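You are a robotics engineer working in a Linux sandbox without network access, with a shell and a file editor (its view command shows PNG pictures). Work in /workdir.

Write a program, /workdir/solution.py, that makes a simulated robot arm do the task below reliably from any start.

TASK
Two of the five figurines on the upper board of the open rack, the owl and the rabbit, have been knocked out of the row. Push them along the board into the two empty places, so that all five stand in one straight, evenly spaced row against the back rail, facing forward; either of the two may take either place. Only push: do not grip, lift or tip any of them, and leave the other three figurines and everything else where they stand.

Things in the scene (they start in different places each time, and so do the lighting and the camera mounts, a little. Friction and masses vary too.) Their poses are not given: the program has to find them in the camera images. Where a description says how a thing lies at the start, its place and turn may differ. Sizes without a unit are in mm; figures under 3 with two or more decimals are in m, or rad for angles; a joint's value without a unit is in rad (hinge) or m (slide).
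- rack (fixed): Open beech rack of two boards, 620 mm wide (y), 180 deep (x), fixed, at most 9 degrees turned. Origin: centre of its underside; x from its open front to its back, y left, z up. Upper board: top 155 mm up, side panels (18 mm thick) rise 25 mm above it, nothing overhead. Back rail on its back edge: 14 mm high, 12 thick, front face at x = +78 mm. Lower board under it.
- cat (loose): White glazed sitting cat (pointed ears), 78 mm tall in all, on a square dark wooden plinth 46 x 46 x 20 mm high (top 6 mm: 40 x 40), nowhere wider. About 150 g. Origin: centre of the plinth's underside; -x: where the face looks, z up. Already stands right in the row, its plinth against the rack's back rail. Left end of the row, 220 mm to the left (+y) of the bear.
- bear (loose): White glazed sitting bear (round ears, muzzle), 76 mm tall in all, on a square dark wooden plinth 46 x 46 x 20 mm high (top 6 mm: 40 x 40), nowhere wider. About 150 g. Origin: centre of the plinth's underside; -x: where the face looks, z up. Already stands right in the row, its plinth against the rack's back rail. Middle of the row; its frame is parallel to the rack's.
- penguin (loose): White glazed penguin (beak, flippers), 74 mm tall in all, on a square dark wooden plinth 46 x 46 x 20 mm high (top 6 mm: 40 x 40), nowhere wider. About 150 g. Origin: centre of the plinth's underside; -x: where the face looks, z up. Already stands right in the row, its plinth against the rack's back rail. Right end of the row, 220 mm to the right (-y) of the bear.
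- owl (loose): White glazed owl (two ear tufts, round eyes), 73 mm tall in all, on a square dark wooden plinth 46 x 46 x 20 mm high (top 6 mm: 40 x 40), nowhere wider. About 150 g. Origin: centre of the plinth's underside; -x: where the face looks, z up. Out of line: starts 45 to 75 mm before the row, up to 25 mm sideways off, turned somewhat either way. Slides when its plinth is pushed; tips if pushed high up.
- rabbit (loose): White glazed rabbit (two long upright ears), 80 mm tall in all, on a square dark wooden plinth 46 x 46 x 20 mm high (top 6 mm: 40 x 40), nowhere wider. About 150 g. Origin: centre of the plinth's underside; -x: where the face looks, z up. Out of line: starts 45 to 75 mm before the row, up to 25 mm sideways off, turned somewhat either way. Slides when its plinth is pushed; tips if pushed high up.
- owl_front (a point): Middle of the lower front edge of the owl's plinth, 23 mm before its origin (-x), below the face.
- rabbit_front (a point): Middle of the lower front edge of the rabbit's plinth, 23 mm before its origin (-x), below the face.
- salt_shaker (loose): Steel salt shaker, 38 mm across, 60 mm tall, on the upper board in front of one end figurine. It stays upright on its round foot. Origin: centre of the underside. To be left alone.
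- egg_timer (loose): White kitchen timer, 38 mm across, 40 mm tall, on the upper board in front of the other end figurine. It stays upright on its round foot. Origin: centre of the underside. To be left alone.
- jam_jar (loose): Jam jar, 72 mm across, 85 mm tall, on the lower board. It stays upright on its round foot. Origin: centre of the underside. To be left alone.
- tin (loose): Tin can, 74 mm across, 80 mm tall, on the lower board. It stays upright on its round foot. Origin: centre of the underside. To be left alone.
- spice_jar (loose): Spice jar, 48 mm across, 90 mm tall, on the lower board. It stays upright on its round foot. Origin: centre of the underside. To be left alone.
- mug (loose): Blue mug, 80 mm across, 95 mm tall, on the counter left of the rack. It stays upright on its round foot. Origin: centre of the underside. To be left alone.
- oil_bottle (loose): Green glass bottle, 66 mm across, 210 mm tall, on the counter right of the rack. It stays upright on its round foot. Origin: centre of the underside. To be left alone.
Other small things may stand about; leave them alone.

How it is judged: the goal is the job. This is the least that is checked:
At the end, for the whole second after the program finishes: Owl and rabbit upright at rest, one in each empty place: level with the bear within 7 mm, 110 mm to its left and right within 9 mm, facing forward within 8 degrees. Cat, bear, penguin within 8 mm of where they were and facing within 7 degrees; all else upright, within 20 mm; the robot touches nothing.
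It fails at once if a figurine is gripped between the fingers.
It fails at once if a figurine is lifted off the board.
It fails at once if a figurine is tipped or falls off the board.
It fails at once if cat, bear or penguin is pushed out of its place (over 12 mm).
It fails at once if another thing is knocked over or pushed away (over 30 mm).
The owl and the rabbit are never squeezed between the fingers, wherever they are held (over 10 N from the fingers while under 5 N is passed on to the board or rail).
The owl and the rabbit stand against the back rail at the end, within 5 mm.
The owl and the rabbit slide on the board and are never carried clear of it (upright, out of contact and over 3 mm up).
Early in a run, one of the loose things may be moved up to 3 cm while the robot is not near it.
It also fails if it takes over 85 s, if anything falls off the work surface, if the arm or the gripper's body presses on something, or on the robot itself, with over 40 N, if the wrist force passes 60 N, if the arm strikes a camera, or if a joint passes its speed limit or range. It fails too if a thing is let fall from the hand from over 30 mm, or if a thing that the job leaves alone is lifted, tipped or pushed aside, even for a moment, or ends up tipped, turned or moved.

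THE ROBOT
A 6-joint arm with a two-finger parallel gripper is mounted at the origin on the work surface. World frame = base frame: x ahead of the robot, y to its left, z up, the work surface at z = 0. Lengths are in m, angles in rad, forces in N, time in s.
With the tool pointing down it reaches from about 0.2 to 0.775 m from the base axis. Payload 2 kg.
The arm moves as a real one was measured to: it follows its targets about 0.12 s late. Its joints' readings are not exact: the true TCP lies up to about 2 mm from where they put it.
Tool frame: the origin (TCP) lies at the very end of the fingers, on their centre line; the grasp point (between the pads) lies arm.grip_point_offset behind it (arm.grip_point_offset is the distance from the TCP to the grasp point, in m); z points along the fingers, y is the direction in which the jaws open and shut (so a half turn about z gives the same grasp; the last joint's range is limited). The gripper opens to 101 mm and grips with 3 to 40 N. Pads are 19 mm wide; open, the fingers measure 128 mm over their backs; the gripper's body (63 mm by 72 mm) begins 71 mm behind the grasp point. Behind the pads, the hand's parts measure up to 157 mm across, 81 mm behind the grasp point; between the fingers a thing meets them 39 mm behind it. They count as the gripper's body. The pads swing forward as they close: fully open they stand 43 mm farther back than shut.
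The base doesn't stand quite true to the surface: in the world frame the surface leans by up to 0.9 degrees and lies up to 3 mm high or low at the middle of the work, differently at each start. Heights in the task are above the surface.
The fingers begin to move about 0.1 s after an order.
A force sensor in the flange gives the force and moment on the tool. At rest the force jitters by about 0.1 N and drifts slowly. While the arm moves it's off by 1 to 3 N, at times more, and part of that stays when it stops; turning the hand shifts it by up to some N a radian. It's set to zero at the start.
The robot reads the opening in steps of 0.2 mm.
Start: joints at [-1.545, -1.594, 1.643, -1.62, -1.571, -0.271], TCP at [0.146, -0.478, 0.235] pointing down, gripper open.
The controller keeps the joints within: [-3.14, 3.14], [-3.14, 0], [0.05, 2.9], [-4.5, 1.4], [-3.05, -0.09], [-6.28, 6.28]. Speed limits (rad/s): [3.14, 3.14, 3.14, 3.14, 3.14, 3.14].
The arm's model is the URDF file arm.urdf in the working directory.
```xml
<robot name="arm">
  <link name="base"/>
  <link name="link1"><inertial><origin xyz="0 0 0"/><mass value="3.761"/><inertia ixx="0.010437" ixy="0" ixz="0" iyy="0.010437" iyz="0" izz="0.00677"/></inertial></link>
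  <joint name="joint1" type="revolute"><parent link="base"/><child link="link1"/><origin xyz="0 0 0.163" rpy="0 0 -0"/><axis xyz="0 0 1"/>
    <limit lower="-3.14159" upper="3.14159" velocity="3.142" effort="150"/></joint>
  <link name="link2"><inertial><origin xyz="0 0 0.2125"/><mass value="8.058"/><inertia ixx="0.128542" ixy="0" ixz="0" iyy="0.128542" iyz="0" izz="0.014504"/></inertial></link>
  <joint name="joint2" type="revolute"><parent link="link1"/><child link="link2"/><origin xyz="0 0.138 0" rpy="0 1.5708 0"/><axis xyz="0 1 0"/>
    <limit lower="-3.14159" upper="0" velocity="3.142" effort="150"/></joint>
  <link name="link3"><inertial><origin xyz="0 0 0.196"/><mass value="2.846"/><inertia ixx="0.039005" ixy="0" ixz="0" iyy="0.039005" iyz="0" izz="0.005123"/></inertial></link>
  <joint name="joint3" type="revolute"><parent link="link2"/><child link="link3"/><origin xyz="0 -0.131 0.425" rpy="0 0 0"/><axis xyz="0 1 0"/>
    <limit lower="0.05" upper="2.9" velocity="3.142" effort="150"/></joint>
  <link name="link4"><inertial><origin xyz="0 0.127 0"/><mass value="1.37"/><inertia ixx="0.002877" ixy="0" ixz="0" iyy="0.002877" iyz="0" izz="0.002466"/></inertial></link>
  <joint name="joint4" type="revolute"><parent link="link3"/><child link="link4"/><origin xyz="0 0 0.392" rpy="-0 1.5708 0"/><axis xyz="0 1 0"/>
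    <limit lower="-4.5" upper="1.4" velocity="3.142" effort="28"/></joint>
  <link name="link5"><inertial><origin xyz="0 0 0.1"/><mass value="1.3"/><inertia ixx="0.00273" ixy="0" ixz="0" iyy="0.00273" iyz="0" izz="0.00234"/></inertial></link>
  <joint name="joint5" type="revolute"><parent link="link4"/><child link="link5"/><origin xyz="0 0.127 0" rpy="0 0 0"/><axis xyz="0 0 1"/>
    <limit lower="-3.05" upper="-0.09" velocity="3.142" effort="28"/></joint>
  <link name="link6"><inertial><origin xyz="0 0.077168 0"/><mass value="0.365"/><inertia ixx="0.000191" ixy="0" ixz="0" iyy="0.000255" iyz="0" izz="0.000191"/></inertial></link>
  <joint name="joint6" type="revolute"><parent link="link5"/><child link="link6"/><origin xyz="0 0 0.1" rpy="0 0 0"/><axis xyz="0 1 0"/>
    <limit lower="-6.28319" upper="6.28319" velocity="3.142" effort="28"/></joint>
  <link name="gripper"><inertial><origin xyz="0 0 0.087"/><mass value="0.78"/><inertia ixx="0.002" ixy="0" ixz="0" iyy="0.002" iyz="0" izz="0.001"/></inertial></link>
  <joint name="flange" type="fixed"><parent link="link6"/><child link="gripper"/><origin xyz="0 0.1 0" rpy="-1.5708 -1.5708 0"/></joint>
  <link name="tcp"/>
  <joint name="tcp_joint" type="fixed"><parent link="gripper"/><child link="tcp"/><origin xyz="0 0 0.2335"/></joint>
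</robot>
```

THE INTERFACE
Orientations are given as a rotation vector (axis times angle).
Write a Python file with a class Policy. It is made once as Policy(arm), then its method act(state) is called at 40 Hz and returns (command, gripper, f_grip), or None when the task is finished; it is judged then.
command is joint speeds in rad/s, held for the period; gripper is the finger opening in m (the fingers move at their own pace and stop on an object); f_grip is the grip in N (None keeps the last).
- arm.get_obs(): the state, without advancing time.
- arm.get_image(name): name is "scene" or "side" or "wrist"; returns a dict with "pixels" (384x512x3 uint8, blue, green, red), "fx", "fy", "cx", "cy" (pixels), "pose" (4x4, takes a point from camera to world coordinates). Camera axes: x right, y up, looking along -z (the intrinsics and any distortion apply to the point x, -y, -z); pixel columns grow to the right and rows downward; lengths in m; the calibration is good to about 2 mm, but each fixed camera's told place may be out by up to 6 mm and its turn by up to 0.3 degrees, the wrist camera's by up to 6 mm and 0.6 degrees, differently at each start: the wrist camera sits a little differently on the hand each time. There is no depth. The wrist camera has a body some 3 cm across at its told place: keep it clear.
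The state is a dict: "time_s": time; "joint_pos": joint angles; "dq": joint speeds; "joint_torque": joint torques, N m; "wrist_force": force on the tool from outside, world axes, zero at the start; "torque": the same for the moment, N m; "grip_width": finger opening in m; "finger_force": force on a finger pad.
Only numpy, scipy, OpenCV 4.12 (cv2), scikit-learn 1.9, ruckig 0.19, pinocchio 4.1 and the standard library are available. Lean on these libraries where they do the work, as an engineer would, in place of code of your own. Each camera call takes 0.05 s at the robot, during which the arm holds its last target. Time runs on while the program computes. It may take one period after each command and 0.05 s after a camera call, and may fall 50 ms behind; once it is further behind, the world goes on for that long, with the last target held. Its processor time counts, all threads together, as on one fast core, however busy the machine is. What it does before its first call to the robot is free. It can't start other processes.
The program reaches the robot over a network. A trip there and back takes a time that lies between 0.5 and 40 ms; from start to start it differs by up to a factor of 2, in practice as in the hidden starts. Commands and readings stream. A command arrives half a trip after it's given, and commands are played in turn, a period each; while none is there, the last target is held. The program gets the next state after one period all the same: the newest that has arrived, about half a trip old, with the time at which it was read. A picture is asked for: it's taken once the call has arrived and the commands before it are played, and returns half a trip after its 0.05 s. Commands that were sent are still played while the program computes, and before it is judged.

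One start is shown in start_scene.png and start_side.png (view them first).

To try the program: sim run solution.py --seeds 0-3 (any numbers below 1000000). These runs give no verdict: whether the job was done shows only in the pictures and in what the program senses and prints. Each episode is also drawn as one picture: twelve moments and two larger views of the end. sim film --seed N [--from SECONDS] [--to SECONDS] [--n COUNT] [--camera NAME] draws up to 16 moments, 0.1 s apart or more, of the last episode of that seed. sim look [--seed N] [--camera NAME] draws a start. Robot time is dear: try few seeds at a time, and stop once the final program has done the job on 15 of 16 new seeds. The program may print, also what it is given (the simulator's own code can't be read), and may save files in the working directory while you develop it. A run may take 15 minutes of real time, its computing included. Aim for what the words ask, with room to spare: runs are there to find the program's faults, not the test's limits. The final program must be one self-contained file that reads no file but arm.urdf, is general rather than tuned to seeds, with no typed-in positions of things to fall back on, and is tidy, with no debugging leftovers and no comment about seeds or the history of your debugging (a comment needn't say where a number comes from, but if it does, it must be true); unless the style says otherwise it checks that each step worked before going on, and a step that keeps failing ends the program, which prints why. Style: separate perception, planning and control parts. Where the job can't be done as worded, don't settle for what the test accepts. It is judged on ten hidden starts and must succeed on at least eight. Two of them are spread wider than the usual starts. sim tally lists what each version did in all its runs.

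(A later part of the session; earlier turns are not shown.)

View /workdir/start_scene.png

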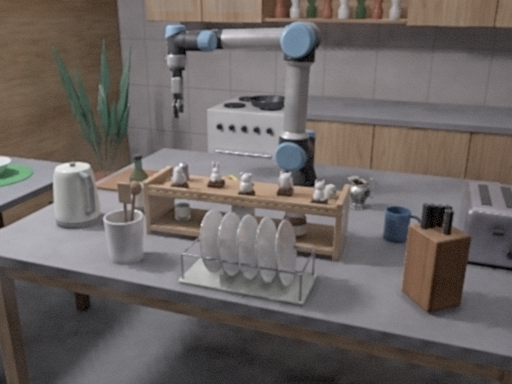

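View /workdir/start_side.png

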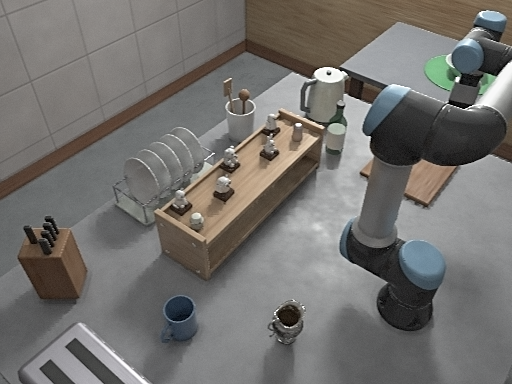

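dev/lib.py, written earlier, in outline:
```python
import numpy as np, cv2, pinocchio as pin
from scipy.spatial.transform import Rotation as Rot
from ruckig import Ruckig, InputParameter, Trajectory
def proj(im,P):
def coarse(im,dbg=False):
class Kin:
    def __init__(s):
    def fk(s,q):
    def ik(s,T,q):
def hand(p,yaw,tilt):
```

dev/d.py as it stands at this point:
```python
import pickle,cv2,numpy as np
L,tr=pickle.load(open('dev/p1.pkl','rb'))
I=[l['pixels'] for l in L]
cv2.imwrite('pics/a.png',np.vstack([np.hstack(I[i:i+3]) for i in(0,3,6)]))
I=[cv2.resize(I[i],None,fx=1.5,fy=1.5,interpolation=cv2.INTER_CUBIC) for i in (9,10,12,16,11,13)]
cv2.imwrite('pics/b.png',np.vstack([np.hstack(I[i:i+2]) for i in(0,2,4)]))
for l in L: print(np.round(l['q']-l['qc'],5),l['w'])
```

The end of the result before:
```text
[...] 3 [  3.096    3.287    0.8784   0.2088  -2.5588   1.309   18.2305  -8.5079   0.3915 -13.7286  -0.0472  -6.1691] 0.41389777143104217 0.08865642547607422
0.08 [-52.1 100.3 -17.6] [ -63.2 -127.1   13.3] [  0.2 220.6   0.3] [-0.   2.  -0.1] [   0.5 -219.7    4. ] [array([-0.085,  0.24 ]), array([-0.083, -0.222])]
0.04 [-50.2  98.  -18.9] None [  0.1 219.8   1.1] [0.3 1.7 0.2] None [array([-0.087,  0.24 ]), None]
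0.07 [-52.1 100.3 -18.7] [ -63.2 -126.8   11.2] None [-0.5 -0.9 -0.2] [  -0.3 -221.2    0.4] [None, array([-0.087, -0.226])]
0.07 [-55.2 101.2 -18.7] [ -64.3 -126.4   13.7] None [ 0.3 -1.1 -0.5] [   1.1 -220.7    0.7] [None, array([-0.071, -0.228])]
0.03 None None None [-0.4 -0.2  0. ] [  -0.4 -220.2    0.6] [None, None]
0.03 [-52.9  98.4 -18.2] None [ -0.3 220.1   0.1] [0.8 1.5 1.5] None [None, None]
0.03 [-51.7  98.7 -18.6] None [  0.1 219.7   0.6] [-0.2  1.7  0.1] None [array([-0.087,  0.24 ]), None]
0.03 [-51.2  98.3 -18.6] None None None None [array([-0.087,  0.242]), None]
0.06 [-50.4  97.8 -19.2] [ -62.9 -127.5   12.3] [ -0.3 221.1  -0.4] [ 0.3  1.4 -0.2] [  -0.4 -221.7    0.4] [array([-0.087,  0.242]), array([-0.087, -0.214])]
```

```bash
cd /workdir; cat > dev/f.py <<'E'
exec(open('dev/e.py').read().split('out=[]')[0])
import copy
for mask in([0,0,0,0,0],[1,0,0,0,0],[0,1,0,0,0],[1,1,0,0,0],[1,1,1,1,0],[0,0,0,0,1],[1,1,1,1,1]):
    def res(v):
        mo,row=C._frames(v[:12]); e=v[12:17]*mask; r=[v[:12]/C.PRIOR,v[12:17]/[.3,.05,10,10,.01],v[17:]/.001]
        for pose,o in C.sightings:
            o2=copy.copy(o); n=(o.pixels-o.picture.centre-e[2:4])/o.picture.focal
            n=n*(1+e[1]+e[0]*(n**2).sum(1,keepdims=True)); o2.pixels=n*o.picture.focal+o.picture.centre
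            o2.half=o.half+e[4]
            r.append(np.tanh(o2.misfit(np.linalg.inv(row)@o.picture.told_pose@mo,pose)/.003))
        return np.concatenate(r)
    f=least_squares(res,np.r_[C.values,np.zeros(5)],x_scale='jac'); print(mask,round(f.cost,2),f.x[:12]*1e3,f.x[12:]*mask)
E
python dev/f.py | tail -7
```

```text
[0, 0, 0, 0, 0] 19.3 [  3.0961   3.287    0.8784   0.2087  -2.5587   1.309   18.2305  -8.5079   0.3915 -13.7286  -0.0472  -6.1691] [0. 0. 0. 0. 0.]
[1, 0, 0, 0, 0] 17.33 [  2.3905   3.131    2.8113   1.1513  -4.8393   1.4516  18.4832  -8.5725   0.2939 -11.9512  -0.2532  -6.1882] [-0.0207  0.      0.      0.      0.    ]
[0, 1, 0, 0, 0] 18.14 [  2.6758   2.6674   3.7787   2.3328  -3.6682   1.0852  18.3365  -8.5361  -0.0671 -13.1049  -0.1301  -5.9981] [ 0.     -0.0105  0.      0.      0.    ]
[1, 1, 0, 0, 0] 17.07 [  2.2829   2.8234   3.9839   2.1148  -5.0392   1.2887  18.4907  -8.5766   0.0718 -11.9369  -0.2399  -6.1072] [-0.0168 -0.0056  0.      0.      0.    ]
[1, 1, 1, 1, 0] 15.47 [ 1.668   2.7232  3.8076  0.8248  3.5025  2.7517 18.4896 -8.6729  0.0567 -9.5445 -0.0978 -5.8548] [-0.0102 -0.0053 -3.6107  0.4437  0.    ]
[0, 0, 0, 0, 1] 19.1 [  3.0738   3.3172   1.0255   0.0608  -2.5777   1.2014  18.2418  -8.5081   0.4556 -13.5262   0.2282  -6.1763] [ 0.      0.      0.      0.     -0.0001]
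[1, 1, 1, 1, 1] 15.32 [ 1.6609  2.7918  3.812   0.8714  3.0946  2.6384 18.493  -8.6712  0.1542 -9.4     0.1362 -5.8849] [-0.0117 -0.0045 -3.4708  0.3423 -0.0001]
```

```bash
cd /workdir; cat solution.py dev/p_dbg.py > dev/dbg.py; sim run dev/dbg.py --seeds 1-2
```

```text
seed 1: ran (42.2 s, 0.37 s of it while the program computed)
  peaks (forces smoothed over 0.04 s; joint_speed as a share of its limit): {'wrist_N': 10.77, 'joint_speed': 0.7}
  printed:
      4.8 look right None [0. 0.]
      7.4 look left None [0. 0.]
     13.7 cal [  4.2   3.6   0.   -3.   -1.2   4.4  17.4  -8.6   0.2 -12.9  -5.6 -12.5] dz -1.5 err 0.33 n 9
     15.0 look left [-51.9  98.2 -18.6] [-85. 244.]
     16.6 look left [-51.4  97.8 -18.6] [-85. 244.]
     16.9 PUSH left 1.6 0.14 clear 18.5
     20.8 look left [-47.6 110.2  -3.8] [-85. 244.]
     22.4 look left [-48.2 110.4  -4.2] [-83. 240.]
     22.6 PUSH left 0.0 0.14 clear 56.1
     24.8    track [-33.5 109.8  -2.1] [-0.  -0.2  1. ]
     25.9    track [-18.7 109.6  -0.3] [0.  0.4 1. ]
     27.8    seat [-22.9 110.6   0. ] [-3.7  0.   1.7]
     29.3 look left [  0.6 110.9   0.6] [-83. 242.]
     31.4 look right [ -63. -127.   13.] [ -75. -230.]
     31.6 PUSH right 0.0 0.14 clear 34.6
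     33.8    track [ -48.4 -122.3   12.4] [ 0.6 -0.2  0.8]
     34.9    track [ -33.5 -117.6   10.5] [0.6 0.4 0.7]
     36.1    track [ -18.6 -113.     6.2] [0.6 0.4 0.7]
     38.0    seat [ -23.  -109.4    0.1] [-3.8  0.8  1.7]
     39.5 look right [   0.9 -108.7    1.1] [ -59. -226.]
    All five figurines stand in the row.
    FINAL [ -1.1 220.4   0.1] [ 0.8 -2.3 -0.1] [  -0.6 -220.7    0.8] [  0.4 112.5  -0.3] [   1.3 -106.6    0.6]
    dev/logs/13592622654.pkl
seed 2: ran (24.49 s, 0.11 s of it while the program computed)
  peaks (forces smoothed over 0.04 s; joint_speed as a share of its limit): {'wrist_N': 28.87, 'joint_speed': 0.41}
  printed:
      4.5 look right None [0. 0.]
      7.2 look left None [-57. 220.]
     13.7 cal [ -2.5   5.8  -0.   -3.6   2.2   2.6   5.4 -10.8   0.3   5.   -8.9   1. ] dz -2.5 err 0.24 n 7
     15.0 look left [-56.1 106.7  -6.9] [-71. 224.]
     15.3 PUSH left 0.0 0.14 clear 51.9
     17.6    track [-38.7 106.4  -1.6] [ 0.6 -0.1  1.1]
     18.6    track [-23.9 107.5   1. ] [-0.2  0.4  0.1]
     19.7    track [ -9.  109.4   0.5] [ 8.9  0.1 -0.5]
     21.1    seat [-22.2 109.5   0. ] [-15.6   0.4   9.4]
    Stopped: the hand ran into something.
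    dev/logs/13575358011.pkl
seed 1 drawn, picture: /workdir/pics/film_9_1.png
seed 2 drawn, picture: /workdir/pics/film_9_2.png
2 run
```

```bash
cd /workdir; cat > dev/show.py <<'E'
import sys,pickle
exec(open('solution.py').read())
np.set_printoptions(precision=1,suppress=True,linewidth=200)
D=pickle.load(open(sys.argv[1],'rb')); C=Calibration(D['rough']); C._adopt(np.r_[D['values'],np.zeros(len(C.PRIOR)-len(D['values']))])
idx=[int(a) for a in sys.argv[2:]] or range(len(D['log'])); out=[]; z=1 if len(idx)>6 else 2
for i in idx:
    l=D['log'][i]; p=Picture(l['im'],l['tool']); cam=C.camera(p); o=cv2.resize(p.pixels,None,fx=z,fy=z,interpolation=cv2.INTER_CUBIC)
    G=[g for g in l.get('found',[]) if g is not None]+list(STANDING)+(list(SLOTS.values()) if 'found' not in l and i>0 else [])
    for g in G:
        for w in p.project(cam,silhouette(cam,g[None],8)[0][0]): cv2.circle(o,tuple((w*z+(z-1)/2).round().astype(int)),z-1,(0,255,0),-1)
    cv2.putText(o,'%d %.1f'%(i,l['t']),(5,20),0,.6,(0,255,255),2); out.append(o[:280*z])
n=4//z
while len(out)%n: out.append(out[0]*0)
cv2.imwrite('pics/a.png',np.vstack([np.hstack(out[i:i+n]) for i in range(0,len(out),n)]))
E
python dev/show.py dev/logs/13592622654.pkl 0 8 9 -1; mv pics/a.png pics/b.png; python dev/show.py dev/logs/13575358011.pkl 0 3 4 5 6 7
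python - <<'E'
import pickle,numpy as np,sys
sys.path.insert(0,'dev'); from lib import Kin; K=Kin()
np.set_printoptions(precision=2,suppress=True,linewidth=200)
T=pickle.load(open('dev/logs/13592622654.pkl','rb'))['tr']
for a,b in((12.3,13.),(27.3,28.2)):
  for r in T[(T[:,0]>a)&(T[:,0]<b)]: print(r[:4],K.fk(r[4:10])[:3,3]*1e3,K.fk(r[10:])[:3,3]*1e3)
print(T[np.linalg.norm(T[:,1:4],axis=1)>5][:,:4])
E
```

View /workdir/pics/a.png

View /workdir/pics/b.png

```text
[12.32  1.02  6.86  1.07] [516.11 103.18 158.33] [516.11 103.18 157.33]
[12.34  1.23  6.61  0.86] [516.11 103.18 158.15] [516.11 103.18 157.16]
[12.37  0.87  6.84  0.88] [516.11 103.18 157.97] [516.11 103.18 156.98]
[12.39  1.37  6.65  0.92] [516.11 103.18 157.8 ] [516.11 103.18 156.81]
[12.42  0.92  6.53  1.5 ] [516.11 103.18 157.63] [516.11 103.18 156.63]
[12.44  1.16  6.68  1.47] [516.11 103.18 157.45] [516.11 103.18 156.46]
[12.47  0.95  7.06  1.55] [516.11 103.17 157.28] [516.11 103.18 156.28]
[12.49  0.83  7.05  1.68] [516.11 103.18 157.1 ] [516.11 103.18 156.11]
[12.52  0.66  7.23  1.82] [516.11 103.18 156.92] [516.11 103.18 155.93]
[12.54  0.74  7.05  1.32] [516.11 103.17 156.75] [516.11 103.18 155.76]
[12.57  1.11  7.04  1.51] [516.11 103.18 156.57] [516.11 103.18 155.58]
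[12.59  1.17  7.75  1.38] [516.11 103.17 156.39] [516.11 103.18 155.41]
[12.62  1.14  7.17  2.01] [516.11 103.18 156.23] [516.11 103.18 155.23]
[12.64  0.17  7.21  3.67] [516.13 103.18 156.08] [516.11 103.18 155.06]
[12.67 -1.01  7.26  6.21] [516.17 103.18 155.98] [516.11 103.18 155.07]
[12.69 -2.53  7.43  8.8 ] [516.19 103.18 155.91] [516.11 103.18 155.16]
[12.72 -3.82  7.03 10.67] [516.21 103.19 155.84] [516.11 103.18 155.39]
[12.74 -4.57  6.8  12.  ] [516.22 103.19 155.81] [516.11 103.19 155.86]
[12.77 -4.8   6.86 12.11] [516.22 103.19 155.81] [516.1  103.2  156.62]
[12.79 -4.04  7.18 10.69] [516.21 103.2  155.85] [516.1  103.21 157.74]
[12.82 -2.29  7.07  7.71] [516.17 103.2  155.92] [516.1  103.23 159.24]
[12.84 -0.12  7.25  3.41] [516.14 103.2  156.08] [516.09 103.25 161.12]
[12.87  1.13  7.14  0.48] [516.09 103.21 156.38] [516.08 103.27 163.37]
[12.89  1.43  7.03  0.25] [516.02 103.23 156.93] [516.07 103.3  165.99]
[12.92  1.39  7.18  0.86] [515.97 103.24 157.84] [516.07 103.34 168.99]
[12.94  1.68  7.49  0.46] [515.94 103.26 159.11] [516.05 103.38 172.37]
[12.97  1.2   7.32  0.47] [515.92 103.29 160.75] [516.04 103.42 176.12]
[12.99  1.81  6.07  0.18] [515.91 103.3  162.75] [516.03 103.47 180.24]
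[27.32  0.51  6.82  0.08] [582.6  238.97 160.67] [583.36 239.08 160.75]
[27.35  0.28  6.65  0.75] [582.72 238.98 160.67] [583.49 239.1  160.75]
[27.38  0.24  6.83  0.26] [582.84 239.01 160.68] [583.61 239.12 160.75]
[27.4   0.59  7.08  0.23] [582.96 239.02 160.67] [583.74 239.13 160.76]
[27.43  0.56  6.99  0.33] [583.09 239.05 160.68] [583.86 239.15 160.76]
[27.45  0.57  7.1  -0.29] [583.21 239.07 160.68] [583.98 239.17 160.76]
[27.48  0.35  7.06  0.33] [583.33 239.09 160.68] [584.11 239.18 160.76]
[27.5   0.05  6.79  0.34] [583.45 239.1  160.68] [584.23 239.2  160.76]
[27.52  0.05  6.65  0.29] [583.58 239.11 160.68] [584.35 239.22 160.76]
[27.55  0.42  6.64  0.28] [583.7  239.13 160.68] [584.48 239.24 160.76]
[27.57  0.48  6.98  0.3 ] [583.82 239.15 160.68] [584.6  239.25 160.76]
[27.6   0.52  6.84  0.26] [583.95 239.17 160.68] [584.73 239.27 160.76]
[27.62  0.44  6.79  0.41] [584.07 239.18 160.68] [584.85 239.29 160.76]
[27.65  0.34  6.75 -0.09] [584.2  239.2  160.68] [584.97 239.3  160.76]
[27.68  0.61  6.56  0.41] [584.32 239.22 160.68] [585.1  239.32 160.76]
[27.7  -0.13  6.79  0.33] [584.44 239.24 160.68] [585.22 239.34 160.76]
[27.73 -1.12  7.17  0.69] [584.51 239.27 160.65] [585.35 239.35 160.76]
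[27.75 -2.21  7.04  1.6 ] [584.57 239.29 160.63] [585.47 239.37 160.77]
[27.77 -3.43  6.72  2.26] [584.62 239.32 160.62] [585.46 239.37 160.77]
[27.8  -4.46  6.53  2.49] [584.67 239.34 160.61] [585.37 239.36 160.77]
[27.82 -5.69  6.39  3.92] [584.71 239.36 160.61] [585.13 239.32 160.76]
[27.85 -6.35  6.43  3.9 ] [584.73 239.36 160.6 ] [584.69 239.26 160.76]
[27.88 -6.51  6.1   3.66] [584.74 239.37 160.59] [584.06 239.18 160.76]
[27.9  -5.6   6.1   3.44] [584.71 239.36 160.61] [583.33 239.08 160.75]
[27.93 -3.79  6.56  2.94] [584.64 239.36 160.62] [582.56 238.97 160.75]
[27.95 -1.31  7.01  1.03] [584.51 239.35 160.64] [581.84 238.87 160.74]
[27.98  0.87  7.23  0.78] [584.31 239.32 160.68] [581.23 238.79 160.74]
[28.    1.13  6.7   1.1 ] [583.96 239.24 160.72] [580.81 238.73 160.74]
[28.02  1.24  7.37  0.75] [583.46 239.16 160.73] [580.6  238.7  160.74]
[28.05  1.45  7.14  0.71] [582.87 239.06 160.73] [580.52 238.69 160.74]
[28.07  1.51  6.91  0.78] [582.3  238.96 160.72] [580.52 238.69 160.74]
[28.1   1.57  7.2   1.03] [581.8  238.89 160.73] [580.52 238.69 160.75]
[28.12  1.35  7.    0.88] [581.4  238.83 160.74] [580.51 238.69 160.84]
[28.15  1.49  7.53  0.8 ] [581.11 238.79 160.76] [580.51 238.7  161.07]
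[28.18  1.33  6.86  0.65] [580.89 238.77 160.76] [580.51 238.7  161.54]
[[ 1.82  2.56  3.92  2.27]
 [ 1.84  2.35  2.95  4.99]
 [ 1.87  1.27  2.86  6.34]
 ...
 [40.82 -0.2   6.65  2.01]
 [40.84 -0.18  6.91  1.92]
 [40.87 -0.05  6.37  1.8 ]]
```

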